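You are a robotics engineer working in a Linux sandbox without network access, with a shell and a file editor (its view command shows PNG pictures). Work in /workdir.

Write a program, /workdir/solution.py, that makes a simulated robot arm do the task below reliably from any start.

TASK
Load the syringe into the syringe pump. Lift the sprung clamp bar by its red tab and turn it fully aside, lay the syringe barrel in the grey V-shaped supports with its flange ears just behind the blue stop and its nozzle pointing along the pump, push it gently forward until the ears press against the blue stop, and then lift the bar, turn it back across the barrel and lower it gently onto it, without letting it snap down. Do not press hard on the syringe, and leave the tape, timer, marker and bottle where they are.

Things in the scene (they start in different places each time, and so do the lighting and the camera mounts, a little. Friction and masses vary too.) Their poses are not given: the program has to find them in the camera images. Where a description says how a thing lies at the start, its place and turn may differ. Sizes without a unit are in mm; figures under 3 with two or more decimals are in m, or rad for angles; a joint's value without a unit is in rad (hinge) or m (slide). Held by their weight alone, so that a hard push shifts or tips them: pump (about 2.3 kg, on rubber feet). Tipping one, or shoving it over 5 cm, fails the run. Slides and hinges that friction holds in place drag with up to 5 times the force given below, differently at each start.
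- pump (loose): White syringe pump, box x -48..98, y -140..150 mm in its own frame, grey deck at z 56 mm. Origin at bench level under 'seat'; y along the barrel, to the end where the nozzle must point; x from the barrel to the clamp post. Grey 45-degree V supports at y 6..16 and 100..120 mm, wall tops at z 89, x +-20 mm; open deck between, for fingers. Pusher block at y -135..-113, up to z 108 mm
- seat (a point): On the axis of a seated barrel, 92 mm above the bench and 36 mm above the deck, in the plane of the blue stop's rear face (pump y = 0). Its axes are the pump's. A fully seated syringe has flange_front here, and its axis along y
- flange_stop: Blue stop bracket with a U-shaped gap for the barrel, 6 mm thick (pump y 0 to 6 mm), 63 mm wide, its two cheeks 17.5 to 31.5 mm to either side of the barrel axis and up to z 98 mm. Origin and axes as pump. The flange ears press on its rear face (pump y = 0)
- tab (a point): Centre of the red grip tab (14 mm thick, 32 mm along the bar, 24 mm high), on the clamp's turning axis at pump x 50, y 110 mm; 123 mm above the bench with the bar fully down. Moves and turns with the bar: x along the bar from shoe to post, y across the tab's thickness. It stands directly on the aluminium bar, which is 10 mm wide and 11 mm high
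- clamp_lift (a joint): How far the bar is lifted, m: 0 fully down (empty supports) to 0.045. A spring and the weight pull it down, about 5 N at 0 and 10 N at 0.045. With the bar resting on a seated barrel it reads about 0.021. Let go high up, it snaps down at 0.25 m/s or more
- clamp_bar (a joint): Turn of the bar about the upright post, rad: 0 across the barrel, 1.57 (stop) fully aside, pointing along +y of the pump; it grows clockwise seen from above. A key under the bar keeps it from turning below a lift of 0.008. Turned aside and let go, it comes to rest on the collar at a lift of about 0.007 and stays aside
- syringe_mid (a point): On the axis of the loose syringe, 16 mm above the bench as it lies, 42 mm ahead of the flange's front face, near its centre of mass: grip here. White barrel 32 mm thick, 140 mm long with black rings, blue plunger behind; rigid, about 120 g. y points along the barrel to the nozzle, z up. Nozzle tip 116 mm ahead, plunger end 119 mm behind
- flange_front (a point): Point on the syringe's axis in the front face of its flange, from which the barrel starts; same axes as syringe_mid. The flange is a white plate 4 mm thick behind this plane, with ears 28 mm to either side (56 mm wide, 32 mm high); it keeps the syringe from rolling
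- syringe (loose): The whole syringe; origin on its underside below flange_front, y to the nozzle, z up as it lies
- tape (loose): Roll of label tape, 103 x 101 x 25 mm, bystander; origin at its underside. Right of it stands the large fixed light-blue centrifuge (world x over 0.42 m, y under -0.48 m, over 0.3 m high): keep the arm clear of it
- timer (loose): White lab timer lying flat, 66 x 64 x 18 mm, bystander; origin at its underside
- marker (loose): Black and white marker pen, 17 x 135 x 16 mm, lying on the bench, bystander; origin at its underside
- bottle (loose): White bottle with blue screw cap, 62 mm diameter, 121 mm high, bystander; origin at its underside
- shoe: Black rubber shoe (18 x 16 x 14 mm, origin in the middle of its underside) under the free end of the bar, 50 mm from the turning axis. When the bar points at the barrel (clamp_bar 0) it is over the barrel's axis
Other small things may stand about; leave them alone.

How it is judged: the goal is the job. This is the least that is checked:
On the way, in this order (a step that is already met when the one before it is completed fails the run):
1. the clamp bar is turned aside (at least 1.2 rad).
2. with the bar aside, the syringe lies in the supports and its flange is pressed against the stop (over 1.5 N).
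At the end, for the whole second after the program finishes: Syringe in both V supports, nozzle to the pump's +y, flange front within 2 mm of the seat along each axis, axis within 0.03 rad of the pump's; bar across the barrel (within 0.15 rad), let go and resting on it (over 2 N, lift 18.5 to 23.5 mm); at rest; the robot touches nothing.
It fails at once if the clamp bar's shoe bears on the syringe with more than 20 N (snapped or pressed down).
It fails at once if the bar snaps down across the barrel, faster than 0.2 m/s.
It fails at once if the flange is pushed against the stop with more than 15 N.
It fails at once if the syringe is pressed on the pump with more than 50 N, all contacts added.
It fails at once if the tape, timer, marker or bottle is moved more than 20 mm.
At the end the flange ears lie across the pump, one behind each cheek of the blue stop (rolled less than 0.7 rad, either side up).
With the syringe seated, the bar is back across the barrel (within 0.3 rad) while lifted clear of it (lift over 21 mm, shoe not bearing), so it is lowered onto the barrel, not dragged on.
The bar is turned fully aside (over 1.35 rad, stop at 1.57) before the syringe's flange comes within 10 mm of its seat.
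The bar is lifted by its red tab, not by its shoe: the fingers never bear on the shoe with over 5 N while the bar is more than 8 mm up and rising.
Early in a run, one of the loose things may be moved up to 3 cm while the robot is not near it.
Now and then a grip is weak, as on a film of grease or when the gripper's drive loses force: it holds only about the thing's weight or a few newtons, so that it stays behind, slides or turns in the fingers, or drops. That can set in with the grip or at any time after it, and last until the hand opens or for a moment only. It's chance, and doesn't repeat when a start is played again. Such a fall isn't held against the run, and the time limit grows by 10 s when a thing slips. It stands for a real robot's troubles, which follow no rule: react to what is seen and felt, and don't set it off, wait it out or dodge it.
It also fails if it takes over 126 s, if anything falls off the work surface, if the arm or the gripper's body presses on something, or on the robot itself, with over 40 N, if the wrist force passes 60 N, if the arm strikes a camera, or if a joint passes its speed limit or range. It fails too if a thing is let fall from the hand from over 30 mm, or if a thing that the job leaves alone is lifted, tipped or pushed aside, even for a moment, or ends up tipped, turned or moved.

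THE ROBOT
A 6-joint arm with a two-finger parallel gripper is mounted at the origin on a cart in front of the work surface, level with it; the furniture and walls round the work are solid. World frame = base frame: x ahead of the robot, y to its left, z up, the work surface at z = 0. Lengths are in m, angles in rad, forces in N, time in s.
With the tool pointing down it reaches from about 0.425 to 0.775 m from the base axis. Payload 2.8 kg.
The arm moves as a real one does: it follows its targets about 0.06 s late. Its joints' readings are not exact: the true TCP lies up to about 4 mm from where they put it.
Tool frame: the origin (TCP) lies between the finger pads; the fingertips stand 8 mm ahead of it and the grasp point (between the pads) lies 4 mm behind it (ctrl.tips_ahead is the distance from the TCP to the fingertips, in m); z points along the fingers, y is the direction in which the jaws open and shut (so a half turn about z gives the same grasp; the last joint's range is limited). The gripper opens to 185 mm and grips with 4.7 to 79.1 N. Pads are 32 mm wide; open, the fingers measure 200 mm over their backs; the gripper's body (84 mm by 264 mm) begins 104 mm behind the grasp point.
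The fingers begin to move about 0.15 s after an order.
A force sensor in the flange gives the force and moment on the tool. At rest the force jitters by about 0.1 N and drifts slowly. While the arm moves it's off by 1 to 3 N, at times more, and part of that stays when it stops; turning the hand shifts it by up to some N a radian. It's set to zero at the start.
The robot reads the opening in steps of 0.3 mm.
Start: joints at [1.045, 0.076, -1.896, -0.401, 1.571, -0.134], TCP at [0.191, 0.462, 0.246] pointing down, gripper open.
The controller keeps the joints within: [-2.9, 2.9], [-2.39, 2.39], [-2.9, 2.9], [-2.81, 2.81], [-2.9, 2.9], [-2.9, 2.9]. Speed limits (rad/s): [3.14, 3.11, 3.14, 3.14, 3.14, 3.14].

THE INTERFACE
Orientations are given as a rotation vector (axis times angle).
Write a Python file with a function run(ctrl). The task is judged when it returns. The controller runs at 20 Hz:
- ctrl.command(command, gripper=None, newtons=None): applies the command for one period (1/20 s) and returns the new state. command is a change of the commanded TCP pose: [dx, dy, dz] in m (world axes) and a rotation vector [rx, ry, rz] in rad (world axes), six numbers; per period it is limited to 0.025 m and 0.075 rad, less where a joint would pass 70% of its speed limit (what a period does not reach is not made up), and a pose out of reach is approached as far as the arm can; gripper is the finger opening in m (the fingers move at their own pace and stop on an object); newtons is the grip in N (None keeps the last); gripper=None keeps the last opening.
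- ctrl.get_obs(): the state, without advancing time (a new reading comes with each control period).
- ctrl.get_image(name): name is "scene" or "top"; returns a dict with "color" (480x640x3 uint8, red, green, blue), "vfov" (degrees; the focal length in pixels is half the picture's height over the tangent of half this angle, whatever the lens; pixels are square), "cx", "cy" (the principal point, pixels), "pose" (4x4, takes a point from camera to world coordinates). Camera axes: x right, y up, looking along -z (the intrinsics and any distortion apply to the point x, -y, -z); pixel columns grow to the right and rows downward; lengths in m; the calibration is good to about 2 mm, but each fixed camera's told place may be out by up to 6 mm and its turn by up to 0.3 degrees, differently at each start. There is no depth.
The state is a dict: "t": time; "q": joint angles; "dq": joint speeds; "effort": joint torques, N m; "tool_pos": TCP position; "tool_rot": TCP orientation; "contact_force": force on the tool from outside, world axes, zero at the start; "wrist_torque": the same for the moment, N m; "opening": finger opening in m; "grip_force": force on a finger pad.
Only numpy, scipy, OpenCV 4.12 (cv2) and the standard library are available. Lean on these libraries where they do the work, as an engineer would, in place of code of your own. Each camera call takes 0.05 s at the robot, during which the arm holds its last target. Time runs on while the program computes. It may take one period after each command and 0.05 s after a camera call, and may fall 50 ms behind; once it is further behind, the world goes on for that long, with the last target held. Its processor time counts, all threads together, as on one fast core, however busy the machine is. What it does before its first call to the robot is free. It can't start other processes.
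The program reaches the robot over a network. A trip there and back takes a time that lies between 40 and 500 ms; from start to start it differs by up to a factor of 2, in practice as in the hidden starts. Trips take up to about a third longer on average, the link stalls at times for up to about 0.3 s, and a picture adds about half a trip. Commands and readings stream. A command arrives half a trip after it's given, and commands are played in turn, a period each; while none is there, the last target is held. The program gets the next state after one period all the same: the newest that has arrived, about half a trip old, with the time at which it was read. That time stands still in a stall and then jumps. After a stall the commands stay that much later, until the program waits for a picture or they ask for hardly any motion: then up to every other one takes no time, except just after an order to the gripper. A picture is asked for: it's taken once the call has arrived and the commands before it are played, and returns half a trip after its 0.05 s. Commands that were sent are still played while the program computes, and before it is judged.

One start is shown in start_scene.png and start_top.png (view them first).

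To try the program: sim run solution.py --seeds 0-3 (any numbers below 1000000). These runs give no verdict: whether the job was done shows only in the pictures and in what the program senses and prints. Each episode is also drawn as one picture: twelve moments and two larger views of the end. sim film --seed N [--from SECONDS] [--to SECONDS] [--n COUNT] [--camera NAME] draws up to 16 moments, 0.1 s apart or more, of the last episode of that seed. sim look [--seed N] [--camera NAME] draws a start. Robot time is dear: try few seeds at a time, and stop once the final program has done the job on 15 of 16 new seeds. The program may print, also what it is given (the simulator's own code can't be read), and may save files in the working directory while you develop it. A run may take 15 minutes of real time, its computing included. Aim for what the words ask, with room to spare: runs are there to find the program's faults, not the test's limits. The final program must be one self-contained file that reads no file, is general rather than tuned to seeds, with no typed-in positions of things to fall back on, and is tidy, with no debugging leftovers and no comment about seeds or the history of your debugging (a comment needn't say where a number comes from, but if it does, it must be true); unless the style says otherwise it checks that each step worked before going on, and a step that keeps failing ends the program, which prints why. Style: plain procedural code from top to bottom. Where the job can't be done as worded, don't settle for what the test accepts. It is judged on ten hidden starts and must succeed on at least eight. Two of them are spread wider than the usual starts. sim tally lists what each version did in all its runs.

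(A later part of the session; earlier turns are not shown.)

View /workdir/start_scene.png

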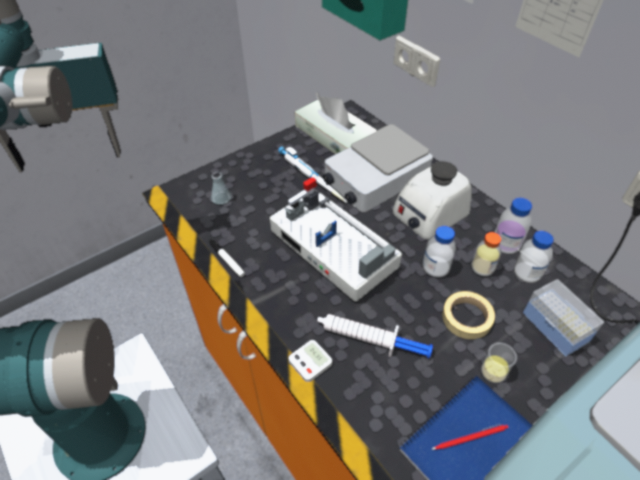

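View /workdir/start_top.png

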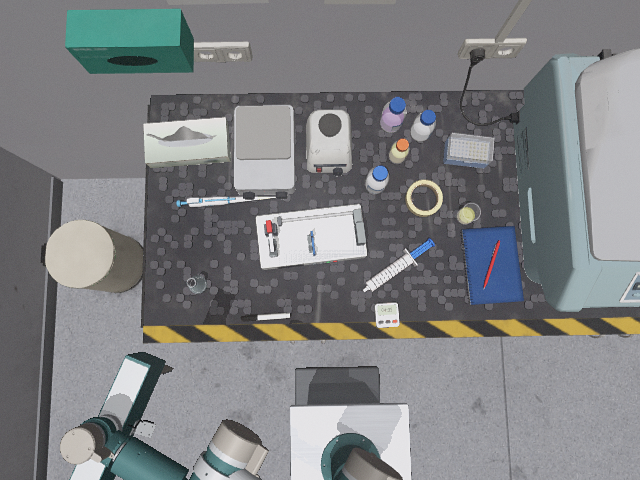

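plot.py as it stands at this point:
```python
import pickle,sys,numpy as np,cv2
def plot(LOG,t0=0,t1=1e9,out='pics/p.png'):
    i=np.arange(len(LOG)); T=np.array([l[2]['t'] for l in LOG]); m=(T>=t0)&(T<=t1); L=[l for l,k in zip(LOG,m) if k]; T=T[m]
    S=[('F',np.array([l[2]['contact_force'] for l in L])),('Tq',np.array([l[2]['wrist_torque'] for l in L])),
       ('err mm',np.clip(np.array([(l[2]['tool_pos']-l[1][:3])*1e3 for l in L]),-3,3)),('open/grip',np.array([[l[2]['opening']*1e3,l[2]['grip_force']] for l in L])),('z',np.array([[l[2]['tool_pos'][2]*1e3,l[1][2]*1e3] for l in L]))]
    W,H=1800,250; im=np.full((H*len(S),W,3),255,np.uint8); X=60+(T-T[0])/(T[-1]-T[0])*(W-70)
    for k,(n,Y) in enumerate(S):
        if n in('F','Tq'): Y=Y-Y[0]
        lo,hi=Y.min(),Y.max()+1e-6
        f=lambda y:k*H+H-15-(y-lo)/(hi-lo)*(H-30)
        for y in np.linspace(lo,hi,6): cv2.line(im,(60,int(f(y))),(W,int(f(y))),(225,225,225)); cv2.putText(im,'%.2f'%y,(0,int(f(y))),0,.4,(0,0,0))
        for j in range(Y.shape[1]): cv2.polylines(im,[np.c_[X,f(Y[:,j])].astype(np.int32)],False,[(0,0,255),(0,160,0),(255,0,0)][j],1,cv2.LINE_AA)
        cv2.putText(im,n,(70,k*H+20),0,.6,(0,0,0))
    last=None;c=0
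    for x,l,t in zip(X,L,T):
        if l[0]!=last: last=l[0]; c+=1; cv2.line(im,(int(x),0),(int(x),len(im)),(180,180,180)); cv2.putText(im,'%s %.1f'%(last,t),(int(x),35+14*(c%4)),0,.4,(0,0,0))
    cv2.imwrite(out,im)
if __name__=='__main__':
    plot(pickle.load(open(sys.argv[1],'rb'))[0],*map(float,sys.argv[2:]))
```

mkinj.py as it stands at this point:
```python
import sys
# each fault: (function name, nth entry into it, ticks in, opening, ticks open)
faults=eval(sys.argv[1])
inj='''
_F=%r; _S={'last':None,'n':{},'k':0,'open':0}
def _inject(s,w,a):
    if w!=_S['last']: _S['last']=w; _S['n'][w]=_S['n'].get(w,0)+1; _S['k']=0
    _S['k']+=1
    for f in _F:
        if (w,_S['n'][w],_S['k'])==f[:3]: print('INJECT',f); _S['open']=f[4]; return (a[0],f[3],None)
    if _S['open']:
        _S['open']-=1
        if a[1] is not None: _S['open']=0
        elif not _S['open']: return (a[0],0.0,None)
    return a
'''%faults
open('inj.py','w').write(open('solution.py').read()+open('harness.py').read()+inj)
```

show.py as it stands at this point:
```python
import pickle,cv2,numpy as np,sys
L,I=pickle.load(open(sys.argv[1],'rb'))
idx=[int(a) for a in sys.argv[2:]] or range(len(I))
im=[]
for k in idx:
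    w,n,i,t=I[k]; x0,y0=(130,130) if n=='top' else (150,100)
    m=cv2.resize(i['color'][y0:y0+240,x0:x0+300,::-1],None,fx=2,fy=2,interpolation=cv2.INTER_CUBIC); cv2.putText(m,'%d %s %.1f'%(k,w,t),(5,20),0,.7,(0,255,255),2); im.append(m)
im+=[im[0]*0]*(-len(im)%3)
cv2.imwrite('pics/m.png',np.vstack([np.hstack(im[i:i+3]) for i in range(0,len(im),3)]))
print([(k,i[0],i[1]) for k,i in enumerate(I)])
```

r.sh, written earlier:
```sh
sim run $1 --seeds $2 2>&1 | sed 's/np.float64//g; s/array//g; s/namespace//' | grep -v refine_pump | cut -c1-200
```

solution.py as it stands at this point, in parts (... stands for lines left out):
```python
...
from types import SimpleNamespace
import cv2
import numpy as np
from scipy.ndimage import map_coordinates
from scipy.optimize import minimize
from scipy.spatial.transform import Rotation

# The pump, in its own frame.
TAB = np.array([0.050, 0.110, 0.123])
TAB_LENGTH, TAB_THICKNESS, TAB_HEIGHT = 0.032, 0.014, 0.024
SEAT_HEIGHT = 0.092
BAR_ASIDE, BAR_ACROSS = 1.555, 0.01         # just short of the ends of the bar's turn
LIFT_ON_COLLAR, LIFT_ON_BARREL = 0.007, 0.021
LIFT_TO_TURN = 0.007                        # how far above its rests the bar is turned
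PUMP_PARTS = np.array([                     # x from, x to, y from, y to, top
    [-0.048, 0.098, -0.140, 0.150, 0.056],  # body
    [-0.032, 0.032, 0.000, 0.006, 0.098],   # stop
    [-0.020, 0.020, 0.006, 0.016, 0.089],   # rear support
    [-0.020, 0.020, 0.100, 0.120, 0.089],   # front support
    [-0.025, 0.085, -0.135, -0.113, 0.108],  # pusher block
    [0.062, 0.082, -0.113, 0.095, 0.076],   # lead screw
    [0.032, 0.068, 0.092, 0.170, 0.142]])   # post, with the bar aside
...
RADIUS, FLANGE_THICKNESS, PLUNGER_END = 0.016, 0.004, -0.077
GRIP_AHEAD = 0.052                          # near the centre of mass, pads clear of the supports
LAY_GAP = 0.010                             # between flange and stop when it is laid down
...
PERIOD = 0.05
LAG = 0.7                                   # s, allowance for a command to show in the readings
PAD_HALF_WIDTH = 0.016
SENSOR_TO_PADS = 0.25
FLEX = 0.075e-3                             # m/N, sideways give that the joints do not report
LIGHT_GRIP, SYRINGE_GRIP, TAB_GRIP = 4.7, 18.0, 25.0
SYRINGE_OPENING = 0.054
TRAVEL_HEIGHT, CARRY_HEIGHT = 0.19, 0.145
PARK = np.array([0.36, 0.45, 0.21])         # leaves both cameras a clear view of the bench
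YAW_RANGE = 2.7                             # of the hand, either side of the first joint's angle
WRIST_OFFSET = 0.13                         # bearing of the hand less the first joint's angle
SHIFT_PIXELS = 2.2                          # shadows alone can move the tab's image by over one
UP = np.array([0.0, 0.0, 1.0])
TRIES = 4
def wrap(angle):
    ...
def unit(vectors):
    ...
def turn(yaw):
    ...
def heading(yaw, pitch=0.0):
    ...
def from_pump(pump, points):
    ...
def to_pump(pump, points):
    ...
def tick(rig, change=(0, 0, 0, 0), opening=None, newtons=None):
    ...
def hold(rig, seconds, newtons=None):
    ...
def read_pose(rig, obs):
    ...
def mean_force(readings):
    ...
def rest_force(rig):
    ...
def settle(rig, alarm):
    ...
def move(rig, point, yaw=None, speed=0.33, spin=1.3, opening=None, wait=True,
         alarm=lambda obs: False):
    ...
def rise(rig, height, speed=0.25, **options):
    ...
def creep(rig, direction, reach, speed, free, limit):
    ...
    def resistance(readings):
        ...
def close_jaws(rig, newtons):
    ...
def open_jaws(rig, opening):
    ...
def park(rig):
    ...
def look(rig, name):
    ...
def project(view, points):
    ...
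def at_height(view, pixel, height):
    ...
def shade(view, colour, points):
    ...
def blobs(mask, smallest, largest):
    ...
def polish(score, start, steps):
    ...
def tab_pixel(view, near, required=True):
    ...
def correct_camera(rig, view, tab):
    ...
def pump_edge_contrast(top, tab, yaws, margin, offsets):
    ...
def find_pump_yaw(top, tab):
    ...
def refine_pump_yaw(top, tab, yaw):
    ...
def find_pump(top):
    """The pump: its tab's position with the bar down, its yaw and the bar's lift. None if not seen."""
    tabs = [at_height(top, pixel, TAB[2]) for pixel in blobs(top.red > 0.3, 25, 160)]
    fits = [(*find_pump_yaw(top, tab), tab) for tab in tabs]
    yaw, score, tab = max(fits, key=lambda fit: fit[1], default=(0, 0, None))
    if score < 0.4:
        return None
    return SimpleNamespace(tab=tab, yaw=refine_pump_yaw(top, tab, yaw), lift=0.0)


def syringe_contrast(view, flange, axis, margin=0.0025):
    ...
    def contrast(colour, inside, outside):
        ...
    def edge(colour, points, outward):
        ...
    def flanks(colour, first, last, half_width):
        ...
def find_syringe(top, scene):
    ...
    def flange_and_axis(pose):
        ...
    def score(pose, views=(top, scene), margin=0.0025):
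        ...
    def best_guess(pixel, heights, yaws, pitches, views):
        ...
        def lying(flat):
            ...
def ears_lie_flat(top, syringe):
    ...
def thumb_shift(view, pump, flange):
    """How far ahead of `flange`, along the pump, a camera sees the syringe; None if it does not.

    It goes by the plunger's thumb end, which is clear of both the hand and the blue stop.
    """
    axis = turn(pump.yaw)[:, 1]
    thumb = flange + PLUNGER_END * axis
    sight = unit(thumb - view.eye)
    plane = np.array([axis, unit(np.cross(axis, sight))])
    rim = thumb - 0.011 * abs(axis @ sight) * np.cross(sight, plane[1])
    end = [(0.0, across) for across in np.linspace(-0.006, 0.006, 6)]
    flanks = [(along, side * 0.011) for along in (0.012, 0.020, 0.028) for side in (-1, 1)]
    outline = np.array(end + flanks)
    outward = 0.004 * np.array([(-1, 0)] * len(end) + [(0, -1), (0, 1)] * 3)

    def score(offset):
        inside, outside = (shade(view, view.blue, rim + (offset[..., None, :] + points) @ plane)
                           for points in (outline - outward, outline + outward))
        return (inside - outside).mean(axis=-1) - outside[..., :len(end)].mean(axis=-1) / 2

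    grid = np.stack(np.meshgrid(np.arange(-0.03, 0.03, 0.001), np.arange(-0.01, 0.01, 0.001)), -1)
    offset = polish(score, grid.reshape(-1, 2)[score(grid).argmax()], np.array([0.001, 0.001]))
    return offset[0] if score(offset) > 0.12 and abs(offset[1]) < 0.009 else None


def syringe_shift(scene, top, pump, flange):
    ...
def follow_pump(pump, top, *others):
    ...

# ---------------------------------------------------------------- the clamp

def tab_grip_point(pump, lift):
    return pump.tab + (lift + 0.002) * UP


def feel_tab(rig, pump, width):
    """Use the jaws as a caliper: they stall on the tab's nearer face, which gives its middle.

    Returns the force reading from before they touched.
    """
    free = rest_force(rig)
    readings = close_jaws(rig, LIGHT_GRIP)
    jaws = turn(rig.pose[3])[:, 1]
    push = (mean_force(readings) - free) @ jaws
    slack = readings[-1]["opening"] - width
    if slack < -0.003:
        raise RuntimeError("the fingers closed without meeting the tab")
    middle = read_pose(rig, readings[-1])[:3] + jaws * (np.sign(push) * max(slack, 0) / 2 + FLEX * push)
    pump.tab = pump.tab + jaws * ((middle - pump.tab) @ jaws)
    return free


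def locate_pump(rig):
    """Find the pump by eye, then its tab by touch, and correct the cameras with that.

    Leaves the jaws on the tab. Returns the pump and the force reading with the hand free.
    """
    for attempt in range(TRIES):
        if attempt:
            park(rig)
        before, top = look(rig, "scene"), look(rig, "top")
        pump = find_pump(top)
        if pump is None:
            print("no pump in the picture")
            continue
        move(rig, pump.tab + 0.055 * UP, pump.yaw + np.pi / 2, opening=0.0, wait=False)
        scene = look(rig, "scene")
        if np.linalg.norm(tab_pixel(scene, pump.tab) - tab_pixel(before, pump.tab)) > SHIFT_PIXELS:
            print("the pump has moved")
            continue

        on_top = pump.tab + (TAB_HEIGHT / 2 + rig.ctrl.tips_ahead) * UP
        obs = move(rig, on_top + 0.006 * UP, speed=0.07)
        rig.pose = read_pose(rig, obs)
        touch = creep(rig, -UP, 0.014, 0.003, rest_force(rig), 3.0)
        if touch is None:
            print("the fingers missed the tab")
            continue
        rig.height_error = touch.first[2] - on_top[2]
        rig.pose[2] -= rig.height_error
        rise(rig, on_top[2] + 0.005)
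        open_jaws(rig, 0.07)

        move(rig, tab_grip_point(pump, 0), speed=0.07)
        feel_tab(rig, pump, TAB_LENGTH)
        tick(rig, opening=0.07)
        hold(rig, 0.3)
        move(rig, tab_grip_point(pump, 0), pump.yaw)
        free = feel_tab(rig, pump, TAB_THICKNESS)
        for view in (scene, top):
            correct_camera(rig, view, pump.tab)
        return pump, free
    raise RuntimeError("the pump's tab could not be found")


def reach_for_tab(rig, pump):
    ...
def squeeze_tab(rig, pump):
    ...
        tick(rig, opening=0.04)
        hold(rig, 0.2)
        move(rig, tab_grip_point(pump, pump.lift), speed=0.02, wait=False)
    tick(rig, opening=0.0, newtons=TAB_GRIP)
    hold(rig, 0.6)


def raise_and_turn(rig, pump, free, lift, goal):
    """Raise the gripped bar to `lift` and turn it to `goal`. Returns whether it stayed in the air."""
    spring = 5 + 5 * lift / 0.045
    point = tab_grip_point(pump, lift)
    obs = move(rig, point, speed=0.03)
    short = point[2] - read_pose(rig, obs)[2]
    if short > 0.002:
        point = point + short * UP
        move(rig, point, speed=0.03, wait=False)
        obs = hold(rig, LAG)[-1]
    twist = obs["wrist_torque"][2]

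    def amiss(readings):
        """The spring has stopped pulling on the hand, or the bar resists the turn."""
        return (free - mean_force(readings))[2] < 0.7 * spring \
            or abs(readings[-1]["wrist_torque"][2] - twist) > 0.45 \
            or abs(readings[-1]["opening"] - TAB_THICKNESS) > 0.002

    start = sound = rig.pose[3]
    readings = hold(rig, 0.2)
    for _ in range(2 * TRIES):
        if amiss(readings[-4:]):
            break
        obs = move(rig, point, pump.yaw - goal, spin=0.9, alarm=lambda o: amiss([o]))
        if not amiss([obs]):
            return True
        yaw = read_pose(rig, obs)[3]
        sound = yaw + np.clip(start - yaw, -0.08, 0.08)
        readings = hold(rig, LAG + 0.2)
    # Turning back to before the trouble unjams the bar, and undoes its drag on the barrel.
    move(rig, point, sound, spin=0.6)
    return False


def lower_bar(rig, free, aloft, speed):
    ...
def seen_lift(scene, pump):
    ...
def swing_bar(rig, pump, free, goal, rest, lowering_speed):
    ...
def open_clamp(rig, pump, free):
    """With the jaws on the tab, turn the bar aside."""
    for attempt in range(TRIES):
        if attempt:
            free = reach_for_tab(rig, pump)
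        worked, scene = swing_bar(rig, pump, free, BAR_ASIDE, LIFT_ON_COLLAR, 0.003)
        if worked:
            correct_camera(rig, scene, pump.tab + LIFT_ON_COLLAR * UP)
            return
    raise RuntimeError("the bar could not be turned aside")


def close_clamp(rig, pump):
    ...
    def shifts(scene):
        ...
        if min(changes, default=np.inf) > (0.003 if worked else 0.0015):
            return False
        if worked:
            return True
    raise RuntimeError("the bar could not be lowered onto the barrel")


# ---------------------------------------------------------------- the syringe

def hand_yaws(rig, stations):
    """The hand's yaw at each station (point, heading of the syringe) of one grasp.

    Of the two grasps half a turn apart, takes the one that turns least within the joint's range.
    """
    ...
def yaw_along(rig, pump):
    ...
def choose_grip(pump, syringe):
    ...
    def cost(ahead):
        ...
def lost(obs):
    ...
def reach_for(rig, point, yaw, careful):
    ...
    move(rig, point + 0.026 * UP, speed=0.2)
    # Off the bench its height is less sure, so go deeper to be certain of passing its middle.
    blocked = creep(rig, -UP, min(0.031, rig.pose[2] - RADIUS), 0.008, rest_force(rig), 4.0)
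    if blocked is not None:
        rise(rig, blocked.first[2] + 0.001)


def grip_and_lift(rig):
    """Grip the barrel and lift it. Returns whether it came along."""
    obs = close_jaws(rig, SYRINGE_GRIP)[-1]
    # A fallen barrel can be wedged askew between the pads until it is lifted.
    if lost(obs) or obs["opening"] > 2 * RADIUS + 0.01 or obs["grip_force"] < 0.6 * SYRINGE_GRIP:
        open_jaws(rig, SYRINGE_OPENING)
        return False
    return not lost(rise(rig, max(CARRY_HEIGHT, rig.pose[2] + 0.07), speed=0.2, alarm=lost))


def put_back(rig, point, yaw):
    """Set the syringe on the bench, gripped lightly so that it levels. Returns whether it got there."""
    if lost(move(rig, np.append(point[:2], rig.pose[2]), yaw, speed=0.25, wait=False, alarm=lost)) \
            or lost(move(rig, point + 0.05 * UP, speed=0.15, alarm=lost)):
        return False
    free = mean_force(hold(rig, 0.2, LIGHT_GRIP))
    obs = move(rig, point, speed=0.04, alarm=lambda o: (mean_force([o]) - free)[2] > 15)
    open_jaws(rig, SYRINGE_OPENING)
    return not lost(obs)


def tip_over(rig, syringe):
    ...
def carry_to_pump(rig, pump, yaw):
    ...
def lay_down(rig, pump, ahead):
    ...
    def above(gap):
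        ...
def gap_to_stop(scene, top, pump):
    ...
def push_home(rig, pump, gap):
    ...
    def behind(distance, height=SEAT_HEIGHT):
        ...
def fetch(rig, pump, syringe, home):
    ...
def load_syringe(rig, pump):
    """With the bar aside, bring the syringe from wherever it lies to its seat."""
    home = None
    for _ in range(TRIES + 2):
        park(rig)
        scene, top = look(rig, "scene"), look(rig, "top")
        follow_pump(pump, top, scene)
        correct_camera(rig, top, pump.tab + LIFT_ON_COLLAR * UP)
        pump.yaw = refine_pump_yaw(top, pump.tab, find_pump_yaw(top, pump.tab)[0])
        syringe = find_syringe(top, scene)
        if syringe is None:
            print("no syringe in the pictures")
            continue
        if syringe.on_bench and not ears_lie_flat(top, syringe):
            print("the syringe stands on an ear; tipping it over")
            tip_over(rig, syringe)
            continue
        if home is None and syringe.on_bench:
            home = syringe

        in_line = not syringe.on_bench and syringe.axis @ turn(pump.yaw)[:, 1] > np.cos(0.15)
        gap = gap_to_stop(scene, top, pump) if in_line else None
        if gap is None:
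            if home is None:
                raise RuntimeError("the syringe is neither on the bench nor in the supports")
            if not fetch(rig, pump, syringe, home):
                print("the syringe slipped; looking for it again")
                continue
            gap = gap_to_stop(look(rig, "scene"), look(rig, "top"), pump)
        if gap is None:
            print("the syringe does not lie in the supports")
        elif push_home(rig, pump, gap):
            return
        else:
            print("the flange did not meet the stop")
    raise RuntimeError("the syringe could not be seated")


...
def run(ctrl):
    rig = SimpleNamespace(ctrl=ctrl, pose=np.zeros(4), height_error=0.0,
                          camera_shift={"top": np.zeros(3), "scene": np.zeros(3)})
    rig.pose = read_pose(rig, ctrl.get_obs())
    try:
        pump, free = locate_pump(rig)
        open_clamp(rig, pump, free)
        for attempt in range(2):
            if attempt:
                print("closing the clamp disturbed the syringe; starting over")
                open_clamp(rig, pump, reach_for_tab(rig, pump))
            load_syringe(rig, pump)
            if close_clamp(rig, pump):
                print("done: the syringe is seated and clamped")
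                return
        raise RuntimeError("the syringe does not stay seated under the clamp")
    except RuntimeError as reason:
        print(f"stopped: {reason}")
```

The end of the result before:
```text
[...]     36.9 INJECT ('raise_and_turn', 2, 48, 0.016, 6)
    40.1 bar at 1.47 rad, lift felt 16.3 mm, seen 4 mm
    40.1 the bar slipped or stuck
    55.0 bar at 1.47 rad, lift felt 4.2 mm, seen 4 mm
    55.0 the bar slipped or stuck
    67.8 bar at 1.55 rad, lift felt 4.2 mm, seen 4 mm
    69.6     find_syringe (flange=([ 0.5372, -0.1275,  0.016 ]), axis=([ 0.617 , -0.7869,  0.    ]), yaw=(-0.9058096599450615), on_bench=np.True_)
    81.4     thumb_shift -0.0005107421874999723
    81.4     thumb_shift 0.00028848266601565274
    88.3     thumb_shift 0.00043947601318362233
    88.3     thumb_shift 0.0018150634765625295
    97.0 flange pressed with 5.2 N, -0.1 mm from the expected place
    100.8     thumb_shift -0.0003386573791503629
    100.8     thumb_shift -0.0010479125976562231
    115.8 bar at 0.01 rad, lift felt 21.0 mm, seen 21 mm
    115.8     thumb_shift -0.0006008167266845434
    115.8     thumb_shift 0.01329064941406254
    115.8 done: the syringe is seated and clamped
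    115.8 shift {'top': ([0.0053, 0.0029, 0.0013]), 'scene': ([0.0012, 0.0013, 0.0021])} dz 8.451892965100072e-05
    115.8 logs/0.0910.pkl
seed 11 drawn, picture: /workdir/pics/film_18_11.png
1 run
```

```bash
cd /workdir; python3 plot.py logs/0.0888.pkl 72 104; python3 - <<'E'
import pickle,cv2,numpy as np
L,I=pickle.load(open('logs/0.0888.pkl','rb'))
im=[cv2.resize(i[2]['color'][170:290,230:380,::-1] ,None,fx=4,fy=4,interpolation=cv2.INTER_CUBIC) for i in I if 67<i[3]<105 and i[1]=='scene']+[cv2.resize(i[2]['color'][200:320,210:360,::-1] ,None,fx=4,fy=4,interpolation=cv2.INTER_CUBIC) for i in I if 67<i[3]<105 and i[1]=='top']
cv2.imwrite('pics/m.png',np.vstack([np.hstack(im[:3]),np.hstack(im[3:])]))
from scipy.spatial.transform import Rotation
last=0
for l in L:
    o=l[2]
    if 74.7<o['t']<96 and o['t']>last+.3: last=o['t']; print('%.2f'%o['t'],l[0],'act %.2f'%(0.11-Rotation.from_rotvec(o['tool_rot']).as_euler('ZYX')[0]),'Fz %.1f Tz %.2f z %.1f open %.1f'%(o['contact_force'][2],o['wrist_torque'][2],o['tool_pos'][2]*1e3,o['opening']*1e3))
E
```

View /workdir/pics/m.png

```text
74.79 raise_and_turn act 1.02 Fz -8.2 Tz -0.08 z 152.7 open 13.8
75.10 raise_and_turn act 0.76 Fz -9.0 Tz -0.10 z 152.8 open 13.8
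75.42 raise_and_turn act 0.48 Fz -1.3 Tz -0.30 z 154.1 open 16.0
75.80 raise_and_turn act 0.41 Fz -2.9 Tz -0.03 z 154.5 open 13.8
76.15 raise_and_turn act 0.41 Fz -3.1 Tz -0.03 z 154.5 open 13.8
76.49 raise_and_turn act 0.41 Fz -3.4 Tz 0.10 z 154.5 open 13.8
76.80 raise_and_turn act 0.55 Fz -4.9 Tz 0.11 z 154.5 open 13.8
77.11 raise_and_turn act 0.71 Fz -7.6 Tz 0.01 z 154.4 open 13.8
77.45 lower_bar act 0.76 Fz -7.8 Tz 0.01 z 154.4 open 13.8
77.80 creep act 0.76 Fz -7.9 Tz 0.01 z 154.4 open 13.8
78.14 creep act 0.76 Fz -8.1 Tz 0.01 z 154.4 open 13.8
78.45 creep act 0.76 Fz -8.0 Tz 0.01 z 154.4 open 13.8
78.76 creep act 0.76 Fz -8.0 Tz 0.01 z 154.4 open 13.8
79.10 creep act 0.76 Fz -8.0 Tz -0.04 z 154.7 open 13.8
79.40 creep act 0.76 Fz -8.2 Tz -0.07 z 154.9 open 13.8
79.75 creep act 0.76 Fz -7.7 Tz -0.07 z 155.2 open 13.8
80.11 creep act 0.76 Fz -7.6 Tz -0.07 z 154.9 open 13.8
80.45 creep act 0.76 Fz -7.5 Tz -0.07 z 154.6 open 13.8
80.79 creep act 0.76 Fz -7.0 Tz -0.08 z 154.1 open 13.8
81.11 creep act 0.76 Fz -7.0 Tz -0.09 z 153.6 open 13.8
81.43 creep act 0.76 Fz -7.1 Tz -0.09 z 153.2 open 13.8
81.76 creep act 0.76 Fz -6.9 Tz -0.09 z 152.7 open 13.8
82.09 creep act 0.76 Fz -6.9 Tz -0.08 z 152.1 open 13.8
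82.40 creep act 0.76 Fz -6.8 Tz -0.08 z 151.7 open 13.8
82.72 creep act 0.76 Fz -6.3 Tz -0.09 z 151.3 open 13.8
83.06 creep act 0.76 Fz -6.0 Tz -0.09 z 150.8 open 13.8
83.41 creep act 0.76 Fz -5.1 Tz -0.08 z 150.3 open 13.8
83.76 creep act 0.76 Fz -4.4 Tz -0.09 z 149.9 open 13.8
84.08 creep act 0.76 Fz -4.1 Tz -0.09 z 149.5 open 13.8
84.40 creep act 0.76 Fz -3.8 Tz -0.10 z 149.1 open 13.8
84.71 creep act 0.76 Fz -3.0 Tz -0.11 z 148.7 open 13.8
85.05 creep act 0.76 Fz -2.6 Tz -0.11 z 148.5 open 13.8
85.38 open_jaws act 0.76 Fz -2.6 Tz -0.10 z 148.5 open 13.8
85.74 open_jaws act 0.76 Fz 0.6 Tz -0.04 z 149.7 open 26.7
86.05 swing_bar act 0.76 Fz -0.3 Tz -0.06 z 144.5 open 39.9
87.17 reach_for_tab act 0.76 Fz -0.3 Tz -0.05 z 210.5 open 39.9
87.47 reach_for_tab act 0.76 Fz -0.6 Tz -0.04 z 211.3 open 39.9
87.83 reach_for_tab act 0.76 Fz 0.2 Tz -0.05 z 192.4 open 39.9
88.13 reach_for_tab act 0.76 Fz 1.1 Tz -0.05 z 162.8 open 39.9
88.46 reach_for_tab act 0.76 Fz -0.3 Tz -0.06 z 137.6 open 39.9
88.78 feel_tab act 0.77 Fz -0.1 Tz -0.05 z 133.4 open 39.9
89.12 close_jaws act 0.77 Fz 0.1 Tz -0.05 z 133.4 open 39.9
89.47 close_jaws act 0.77 Fz 1.1 Tz -0.14 z 133.3 open 16.0
89.92 squeeze_tab act 0.76 Fz 0.9 Tz -0.13 z 133.3 open 16.0
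90.23 squeeze_tab act 0.76 Fz 0.6 Tz -0.05 z 133.4 open 39.3
90.58 squeeze_tab act 0.76 Fz 0.3 Tz -0.05 z 132.0 open 31.0
90.88 raise_and_turn act 0.76 Fz -4.3 Tz -0.09 z 132.1 open 13.8
91.21 raise_and_turn act 0.76 Fz -6.8 Tz -0.09 z 132.7 open 13.8
91.52 raise_and_turn act 0.76 Fz -8.5 Tz -0.01 z 137.4 open 13.8
91.84 raise_and_turn act 0.76 Fz -8.9 Tz -0.01 z 146.1 open 13.8
92.30 raise_and_turn act 0.76 Fz -8.4 Tz -0.00 z 150.0 open 13.8
92.67 raise_and_turn act 0.76 Fz -8.8 Tz -0.01 z 151.7 open 13.8
92.98 raise_and_turn act 0.76 Fz -8.8 Tz -0.09 z 154.4 open 13.8
93.29 raise_and_turn act 0.76 Fz -9.0 Tz -0.08 z 155.9 open 13.8
93.62 raise_and_turn act 0.76 Fz -9.3 Tz -0.08 z 156.3 open 13.8
93.97 raise_and_turn act 0.61 Fz -9.8 Tz -0.10 z 156.4 open 13.8
94.32 raise_and_turn act 0.34 Fz -10.0 Tz -0.11 z 156.4 open 13.8
94.63 raise_and_turn act 0.10 Fz -9.1 Tz -0.10 z 156.5 open 13.8
94.98 raise_and_turn act 0.02 Fz -9.2 Tz -0.11 z 156.5 open 13.8
95.32 lower_bar act 0.02 Fz -9.2 Tz -0.11 z 156.5 open 13.8
95.62 lower_bar act 0.02 Fz -9.2 Tz -0.12 z 156.5 open 13.8
95.98 lower_bar act 0.02 Fz -9.5 Tz -0.11 z 156.9 open 13.8
```

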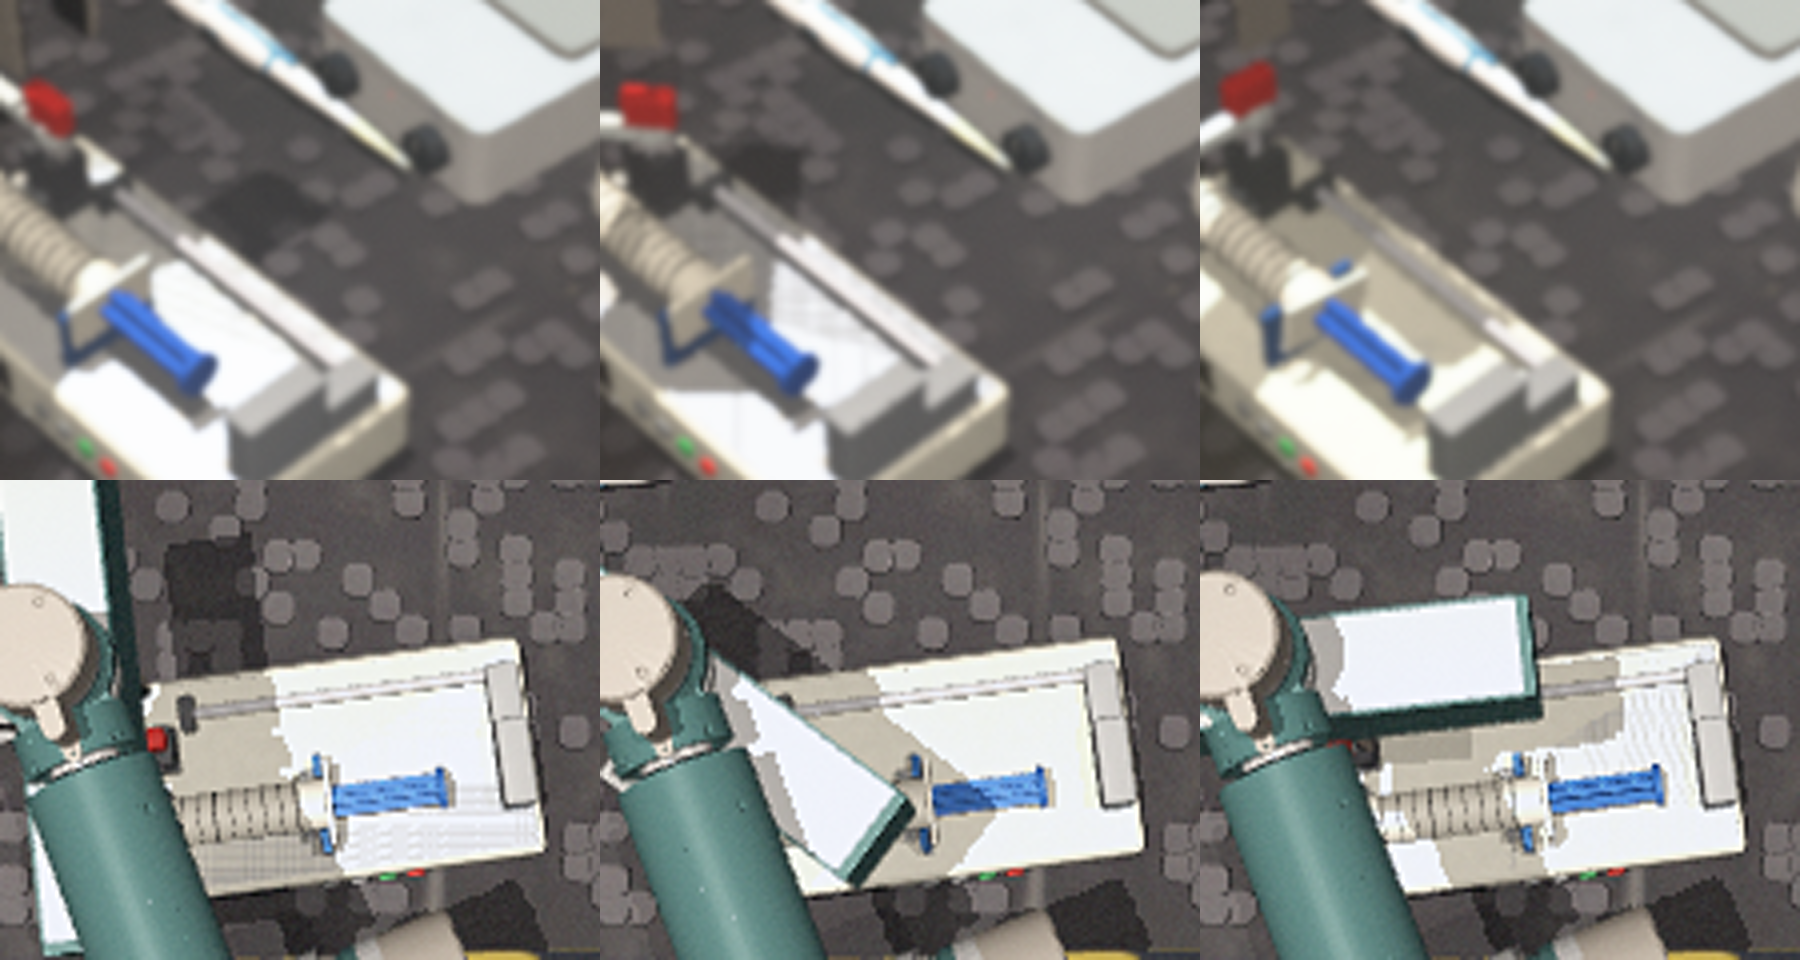

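```bash
cd /workdir; python3 - <<'E'
import pickle
L,I=pickle.load(open('logs/0.0888.pkl','rb'))
print([('%.1f'%l[2]['t'],l[0][:6],round(l[2]['opening']*1e3,1),round(l[2]['grip_force'],1)) for l in L if 33.5<l[2]['t']<36.6][::2])
s=open('/workdir/solution.py').read()
def rep(a,b):
    global s
    assert s.count(a)==1,(a,s.count(a))
    s=s.replace(a,b)
def cut(a,b,new):
    global s
    i=s.index(a); j=s.index(b,i); s=s[:i]+new+s[j:]
cut('def raise_and_turn','# ---------------------------------------------------------------- the syringe','''def bar_angle(pump, pose):
    return pump.yaw - pose[3]


def raise_and_turn(rig, pump, free, lift, goal):
    """Raise the gripped bar to `lift` and turn it to `goal`. Returns whether it got there aloft.

    If not, the bar is left aside, or across if it hardly left there: its only sure rests.
    """
    spring = 5 + 5 * lift / 0.045
    point, start = tab_grip_point(pump, lift), bar_angle(pump, rig.pose)
    obs = move(rig, point, speed=0.03)
    short = point[2] - read_pose(rig, obs)[2]
    if short > 0.002:
        point = point + short * UP
        move(rig, point, speed=0.03, wait=False)
        obs = hold(rig, LAG)[-1]
    twist = obs["wrist_torque"][2]

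    def dropped(*readings):
        return (free - mean_force(readings))[2] < 0.7 * spring or not on_tab(readings[-1])

    def blocked(obs):
        return abs(obs["wrist_torque"][2] - twist) > 0.45

    angle, readings = start, hold(rig, 0.2)
    for _ in range(2 * TRIES):
        if dropped(*readings[-4:]) or blocked(readings[-1]):
            break
        obs = move(rig, point, pump.yaw - goal, spin=0.9, alarm=lambda o: dropped(o) or blocked(o))
        angle = bar_angle(pump, read_pose(rig, obs))
        if abs(angle - goal) < BAR_SLACK and not dropped(obs):
            if blocked(obs):    # by its end stop
                move(rig, point, pump.yaw - angle, wait=False)
            return True
        readings = hold(rig, LAG + 0.2)

    # A shoe that has fallen on the barrel drags it towards the stop on its way aside.
    if max(angle, start) > 0.15:
        move(rig, point, pump.yaw - BAR_ASIDE + BAR_SLACK / 2, spin=0.9)
    else:
        move(rig, point, pump.yaw - start)
    return False


def swing_bar(rig, pump, free, goal, rest):
    """With the jaws on the tab, lift the bar, turn it to `goal` and lower it to the lift `rest`.

    Leaves the hand above the tab. Returns whether the bar got there as it should.
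    """
    squeeze_tab(rig, pump)
    aloft = raise_and_turn(rig, pump, free, max(pump.lift, rest) + LIFT_TO_TURN, goal)
    angle = bar_angle(pump, rig.pose)
    aside = angle > BAR_ASIDE - BAR_SLACK

    top = read_pose(rig, tick(rig))[2]
    if aloft:
        # Reversing the loaded joints takes some millimetres of command before the hand moves.
        move(rig, rig.pose[:3] - 0.012 * UP, speed=0.0045, wait=False,
             alarm=lambda o: read_pose(rig, o)[2] < top - 0.0003 or (free - mean_force([o]))[2] < 4.5)
    # The bar is down once the spring pulls on the hand with less than 3.5 N.
    down = creep(rig, -UP, 0.045, 0.003 if aside else 0.0015, free, -3.5)
    if down is None:
        raise RuntimeError("the bar does not come to rest")
    square = on_tab(tick(rig))
    open_jaws(rig, 0.04)
    rise(rig, TRAVEL_HEIGHT + rest)

    # The loaded arm strays sideways a little and can take the pump with it.
    pump.tab[:2] = (down.last + FLEX * down.force)[:2]
    pump.lift = LIFT_ON_COLLAR if aside else rest if aloft else pump.lift
    felt = down.first[2] - tab_grip_point(pump, 0)[2]
    lowered = aloft and abs(felt - rest) < 0.003
    print(f"bar at {angle:.2f} rad, " + (f"lift {1000 * felt:.1f} mm" if lowered else "but it slipped or stuck"))
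    return square and (aside if goal == BAR_ASIDE else lowered)


def open_clamp(rig, pump, free):
    """With the jaws on the tab, turn the bar aside."""
    for attempt in range(TRIES):
        if attempt:
            free = reach_for_tab(rig, pump)
        if swing_bar(rig, pump, free, BAR_ASIDE, LIFT_ON_COLLAR):
            return
    raise RuntimeError("the bar could not be turned aside")


def close_clamp(rig, pump):
    """Bring the bar down on the barrel. Returns False as soon as the syringe has left its seat."""
    def shifts():
        seat = from_pump(pump, (0, 0, SEAT_HEIGHT))
        return [thumb_shift(look(rig, name), pump, seat) for name in ("scene", "top")]

    move(rig, np.append(pump.tab[:2], TRAVEL_HEIGHT), pump.yaw - BAR_ASIDE, opening=0.04, wait=False)
    before = shifts()
    for _ in range(TRIES):
        closed = swing_bar(rig, pump, reach_for_tab(rig, pump), BAR_ACROSS, LIFT_ON_BARREL)
        changes = [abs(a - b) for a, b in zip(shifts(), before) if a is not None and b is not None]
        # A clean swing cannot have shifted the syringe, so it gets the benefit of the doubt.
        if min(changes, default=np.inf) > (0.003 if closed else 0.001):
            return False
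        if closed:
            return True
    raise RuntimeError("the bar could not be lowered onto the barrel")


''')
rep('''def feel_tab(''','''def on_tab(obs):
    return abs(obs["opening"] - TAB_THICKNESS) < 0.002


def feel_tab(''')
rep('''    middle = read_pose(rig, readings[-1])[:3] + jaws * (np.sign(push) * max(slack, 0) / 2 + FLEX * push)
''','''    if abs(push) < readings[-1]["grip_force"]:   # both pads bear on it
        slack = 0.0
    middle = read_pose(rig, readings[-1])[:3] + jaws * (np.sign(push) * max(slack, 0) / 2 + FLEX * push)
''')
rep("LIFT_ON_COLLAR, LIFT_ON_BARREL = 0.007, 0.021\n","BAR_SLACK = 0.06                            # how near counts as there\nLIFT_ON_COLLAR, LIFT_ON_BARREL = 0.007, 0.021\n")
rep('''    return offset[0] if score(offset) > 0.12 and abs(offset[1]) < 0.009 else None
''','''    # With its end hidden by the arm, the plunger would be too short to reach here.
    root = flange + (offset + [(-0.010, -0.004), (-0.010, 0.004)]) @ plane
    whole = shade(view, view.blue, root).max() > 0.12
    return offset[0] if whole and score(offset) > 0.12 and abs(offset[1]) < 0.009 else None
''')
cut('def grip_and_lift','def put_back','''def grip_and_lift(rig):
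    """Grip the barrel and lift it. Returns whether it came along."""
    for _ in range(2):
        obs = close_jaws(rig, SYRINGE_GRIP)[-1]
        # A fallen barrel can be wedged askew between the pads until it is lifted.
        if not lost(obs) and obs["opening"] < 2 * RADIUS + 0.01 and obs["grip_force"] > 0.6 * SYRINGE_GRIP:
            return not lost(rise(rig, max(CARRY_HEIGHT, rig.pose[2] + 0.07), speed=0.2, alarm=lost))
        open_jaws(rig, SYRINGE_OPENING)
    return False


''')
rep('''            if attempt:
                print("closing the clamp disturbed the syringe; starting over")
                open_clamp(rig, pump, reach_for_tab(rig, pump))
            load_syringe(rig, pump)
            if close_clamp(rig, pump):
                print("done: the syringe is seated and clamped")
                return
''','''            if pump.lift == LIFT_ON_BARREL:
                open_clamp(rig, pump, reach_for_tab(rig, pump))
            load_syringe(rig, pump)
            if close_clamp(rig, pump):
                print("done: the syringe is seated and clamped")
                return
            print("the bar has disturbed the syringe")
''')
rep("for attempt in range(2):\n            if pump.lift","for _ in range(2):\n            if pump.lift")
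open('/workdir/solution.py','w').write(s)
E
python3 -m pyflakes solution.py; python3 mkinj.py "[('raise_and_turn',2,62,0.016,6)]"; sh r.sh inj.py 8 | grep -v creep;  python3 mkinj.py "[('raise_and_turn',1,50,0.016,6),('raise_and_turn',2,50,0.016,6)]"; sh r.sh inj.py 11 | grep -v creep
```

```text
[('33.6', 'reach_', 54.0, 0.0), ('33.7', 'close_', 54.0, 0.0), ('33.7', 'close_', 54.0, 0.0), ('33.9', 'close_', 54.0, 0.0), ('33.9', 'close_', 54.0, 0.0), ('34.0', 'close_', 42.4, 0.0), ('34.1', 'close_', 31.6, 18.0), ('34.2', 'close_', 31.6, 18.0), ('34.4', 'close_', 31.9, 3.8), ('34.4', 'close_', 31.9, 3.7), ('34.6', 'close_', 31.9, 3.7), ('34.7', 'close_', 31.9, 3.7), ('34.8', 'close_', 31.9, 3.7), ('34.9', 'close_', 31.9, 3.7), ('35.0', 'close_', 31.9, 3.7), ('35.1', 'close_', 31.9, 3.7), ('35.2', 'close_', 31.9, 3.7), ('35.3', 'close_', 31.9, 3.7), ('35.3', 'close_', 31.9, 3.7), ('35.5', 'close_', 31.9, 3.7), ('35.6', 'close_', 31.9, 3.7), ('35.7', 'close_', 31.9, 3.7), ('35.8', 'close_', 31.9, 3.7), ('35.9', 'open_j', 31.9, 3.7), ('36.0', 'open_j', 31.9, 3.7), ('36.0', 'open_j', 31.9, 3.7), ('36.1', 'open_j', 31.9, 3.7), ('36.3', 'open_j', 38.4, 0.0), ('36.4', 'open_j', 51.0, 0.0), ('36.5', 'park', 53.4, 0.0), ('36.5', 'park', 54.0, 0.0)]
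seed 8: ran (103.57 s, 0.51 s of it while the program computed)
  peaks (forces smoothed over 0.04 s; joint_speed as a share of its limit): {'wrist_N': 12.05, 'joint_speed': 0.57}
  printed:
    0.0     find_pump (tab=([0.5015, 0.2605, 0.123 ]), yaw=(0.11413855140115801), lift=0.0)
    26.3 bar at 1.56 rad, lift 7.9 mm
    27.5     find_syringe (flange=([ 0.6015, -0.1079,  0.016 ]), axis=([-0.7812, -0.6242,  0.    ]), yaw=(-2.4674399428551754), on_bench=np.True_)
    38.5     thumb_shift -0.004668708801269508
    38.5     thumb_shift -0.004055755615234351
    45.7     thumb_shift 0.0014299011230469037
    45.7     thumb_shift 0.0007317876815796185
    54.7 flange pressed with 5.1 N, -0.0 mm from the expected place
    55.4     thumb_shift -0.0026469287872314205
    55.4     thumb_shift -0.00044146728515622314
    62.2 INJECT ('raise_and_turn', 2, 62, 0.016, 6)
    72.4 bar at 1.53 rad, but it slipped or stuck
    72.4     thumb_shift 0.0007617187500000286
    72.4     thumb_shift 0.0010460815429687786
    72.4 the bar has disturbed the syringe
    74.4     find_syringe (flange=([0.4678, 0.148 , 0.0874]), axis=([-0.0363,  0.9968, -0.0715]), yaw=(1.6072339311214503), on_bench=np.False_)
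    74.4     thumb_shift 0.010654296875000038
    74.4     thumb_shift 0.010055892944335974
    85.9 flange pressed with 5.4 N, +1.0 mm from the expected place
    86.7     thumb_shift 0.0007532196044922161
    86.7     thumb_shift 0.00014057350158694183
    101.4 bar at 0.01 rad, lift 21.2 mm
    101.4     thumb_shift -0.003237525939941381
    101.4     thumb_shift -0.001717041015624974
    101.4 done: the syringe is seated and clamped
    101.4 shift {'top': ([-0.0015,  0.0026,  0.0002]), 'scene': ([-0.0063,  0.0007, -0.0026])} dz 5.3862633723533726e-05
    101.4 logs/0.0888.pkl
seed 8 drawn, picture: /workdir/pics/film_19_8.png
1 run
seed 11: ran (87.55 s, 0.46 s of it while the program computed)
  peaks (forces smoothed over 0.04 s; joint_speed as a share of its limit): {'wrist_N': 12.42, 'joint_speed': 0.43}
  printed:
    0.0     find_pump (tab=([0.5604, 0.2969, 0.123 ]), yaw=(-0.187995961672359), lift=0.0)
    18.4 INJECT ('raise_and_turn', 1, 50, 0.016, 6)
    22.1 bar at -0.00 rad, but it slipped or stuck
    28.1 INJECT ('raise_and_turn', 2, 50, 0.016, 6)
    35.5 bar at 1.55 rad, but it slipped or stuck
    36.8     find_syringe (flange=([ 0.5372, -0.1289,  0.016 ]), axis=([ 0.6176, -0.7865,  0.    ]), yaw=(-0.9051636124598638), on_bench=np.True_)
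    48.9     thumb_shift -0.0027040023803710685
    48.9     thumb_shift -0.002016009211540196
    56.2     thumb_shift 0.001842483520507842
    56.2     thumb_shift 0.0015216064453125295
    66.2 flange pressed with 6.1 N, +1.7 mm from the expected place
    70.0     thumb_shift 0.0006406230926513958
    70.0     thumb_shift 0.0012456588745117475
    85.3 bar at 0.01 rad, lift 21.0 mm
    85.3     thumb_shift -0.0017079696655273179
    85.3     thumb_shift None
    85.3 done: the syringe is seated and clamped
    85.3 shift {'top': ([0.0052, 0.0016, 0.0011]), 'scene': ([-0.0022,  0.0015,  0.0002])} dz 8.451892965100072e-05
    85.3 logs/0.0910.pkl
seed 11 drawn, picture: /workdir/pics/film_20_11.png
1 run
```

```bash
cd /workdir; python3 - <<'E'
s=open('/workdir/solution.py').read()
def rep(a,b):
    global s
    assert s.count(a)==1,(a,s.count(a))
    s=s.replace(a,b)
def cut(a,b,new):
    global s
    i=s.index(a); j=s.index(b,i); s=s[:i]+new+s[j:]
rep("1.555, 0.01         #","1.545, 0.005        #")
rep('''    """Raise the gripped bar to `lift` and turn it to `goal`. Returns whether it got there aloft.

    If not, the bar is left aside, or across if it hardly left there: its only sure rests.
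    """''','''    """Raise the gripped bar to `lift` and turn it to `goal`.

    Returns whether it got there aloft, and how far it got. If it did not, the bar is taken to one
    of its two sure rests: aside, or across if it hardly left there.
    """''')
rep('''        return (free - mean_force(readings))[2] < 0.7 * spring or not on_tab(readings[-1])
''','''        return (free - mean_force(readings))[2] < 0.7 * spring or not on_tab(readings[-1]) \\
            or readings[-1]["grip_force"] < 0.5 * TAB_GRIP
''')
rep("twist) > 0.45","twist) > 0.55")
rep('''            return True
        readings = hold(rig, LAG + 0.2)

''','''            return True, angle
        readings = hold(rig, LAG + 0.2)

    reached = bar_angle(pump, rig.pose)
''')
rep('''        move(rig, point, pump.yaw - start)
    return False
''','''        move(rig, point, pump.yaw - start)
    return False, reached
''')
rep('''    Leaves the hand above the tab. Returns whether the bar got there as it should.
''','''    Leaves the hand above the tab. Returns whether the bar got there as it should, and whether
    its shoe may have been dragged over the barrel.
''')
rep("    aloft = raise_and_turn(","    aloft, reached = raise_and_turn(")
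rep('''    angle = bar_angle(pump, rig.pose)
    aside = angle > BAR_ASIDE - BAR_SLACK
''','''    pump.angle = bar_angle(pump, rig.pose)
    aside = pump.angle > BAR_ASIDE - BAR_SLACK
''')
rep('''    print(f"bar at {angle:.2f} rad, " + (f"lift {1000 * felt:.1f} mm" if lowered else "but it slipped or stuck"))
    return square and (aside if goal == BAR_ASIDE else lowered)
''','''    outcome = f"lift {1000 * felt:.1f} mm" if lowered else "after slipping or sticking"
    print(f"bar at {pump.angle:.2f} rad, {outcome}")
    return square and (aside if goal == BAR_ASIDE else lowered), aside and reached < 1.2
''')
rep("if swing_bar(rig, pump, free, BAR_ASIDE, LIFT_ON_COLLAR):","if swing_bar(rig, pump, free, BAR_ASIDE, LIFT_ON_COLLAR)[0]:")
rep("lift=0.0)","lift=0.0, angle=0.0)")
rep("its yaw and the bar's lift.","its yaw, the bar's lift and angle.\n\n   ")
cut('def close_clamp','# ---------------------------------------------------------------- the syringe','''def close_clamp(rig, pump):
    """Bring the bar down on the barrel. Returns False if the syringe may have left its seat."""
    move(rig, np.append(pump.tab[:2], TRAVEL_HEIGHT), pump.yaw - pump.angle, opening=0.04, wait=False)
    for _ in range(TRIES):
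        closed, dragged = swing_bar(rig, pump, reach_for_tab(rig, pump), BAR_ACROSS, LIFT_ON_BARREL)
        if dragged:
            return False
        if closed:
            seat = from_pump(pump, (0, 0, SEAT_HEIGHT))
            for name, tolerance in (("top", 0.004), ("scene", 0.008)):
                shift = thumb_shift(look(rig, name), pump, seat)
                if shift is not None:
                    return abs(shift) < tolerance
            return False
    raise RuntimeError("the bar could not be lowered onto the barrel")


''')
rep("if syringe.on_bench and not ears_lie_flat","if home is not None and syringe.on_bench and not ears_lie_flat")
rep("for _ in range(2):\n            if pump.lift","for _ in range(TRIES):\n            if pump.lift")
rep('print("the bar has disturbed the syringe")','print("the bar may have disturbed the syringe; seating it again")')
open('/workdir/solution.py','w').write(s)
inj='''
_carry=carry_to_pump; _N=[0]
def carry_to_pump(rig,pump,yaw):
    _N[0]+=1
    if _N[0]>1: return _carry(rig,pump,yaw)
    rise(rig,0.115); ax=heading(rig.pose[3]); ax=ax*np.sign(ax[1]+ax[0]*0.01)
    c=rig.ctrl.c
    for i in range(30): c.command([0,0,0,*(ax*1.25/30)])
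    for i in range(6): c.command([0]*6)
    c.command([0]*6,0.06)
    for i in range(14): c.command([0]*6)
    for i in range(10): c.command([0,0,0.005,0,0,0])
    for i in range(30): c.command([0,0,0,*(-ax*1.25/30)])
    for i in range(10): c.command([0,0,-0.005,0,0,0])
    c.command([0]*6,0.0); hold(rig,1.0); print('DROPPED ROLLED')
    return None
_wrap('ears_lie_flat')
'''
open('/workdir/inj.py','w').write(s+open('/workdir/harness.py').read()+inj)
E
python3 -m pyflakes solution.py; sh r.sh inj.py 9 | grep -v creep; python3 show.py logs/0.1002.pkl
```

```text
seed 9: stopped at 47.91 s: the arm or the gripper's body pressed on something with over 40 N (arm wrist2 on centrifuge_c2) (47.91 s, 0.24 s of it while the program computed)
  peaks (forces smoothed over 0.04 s; joint_speed as a share of its limit): {'wrist_N': 12.61, 'joint_speed': 0.45}
  printed:
    0.0     find_pump (tab=([0.6103, 0.2477, 0.123 ]), yaw=(0.1078318795698833), lift=0.0, angle=0.0)
    25.0 bar at 1.55 rad, lift 7.7 mm
    26.6     find_syringe (flange=([ 0.5123, -0.235 ,  0.016 ]), axis=([0.9997, 0.0245, 0.    ]), yaw=(0.024545795070013466), on_bench=np.True_)
    34.1 the syringe slipped; looking for it again
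    38.2     find_syringe (flange=([ 0.5124, -0.2332,  0.016 ]), axis=([1.    , 0.0038, 0.    ]), yaw=(0.003822715463099642), on_bench=np.True_)
    38.2     ears_lie_flat True
    46.6 shift {'top': ([-0.0094,  0.0006, -0.0016]), 'scene': ([-0.0006, -0.0035, -0.0038])} dz 6.380439258960036e-05
    46.6 logs/0.1002.pkl
seed 9 drawn, picture: /workdir/pics/film_21_9.png
1 run
[(0, 'locate_pump', 'scene'), (1, 'locate_pump', 'top'), (2, 'locate_pump', 'scene'), (3, 'load_syringe', 'scene'), (4, 'load_syringe', 'top'), (5, 'load_syringe', 'scene'), (6, 'load_syringe', 'top')]
```

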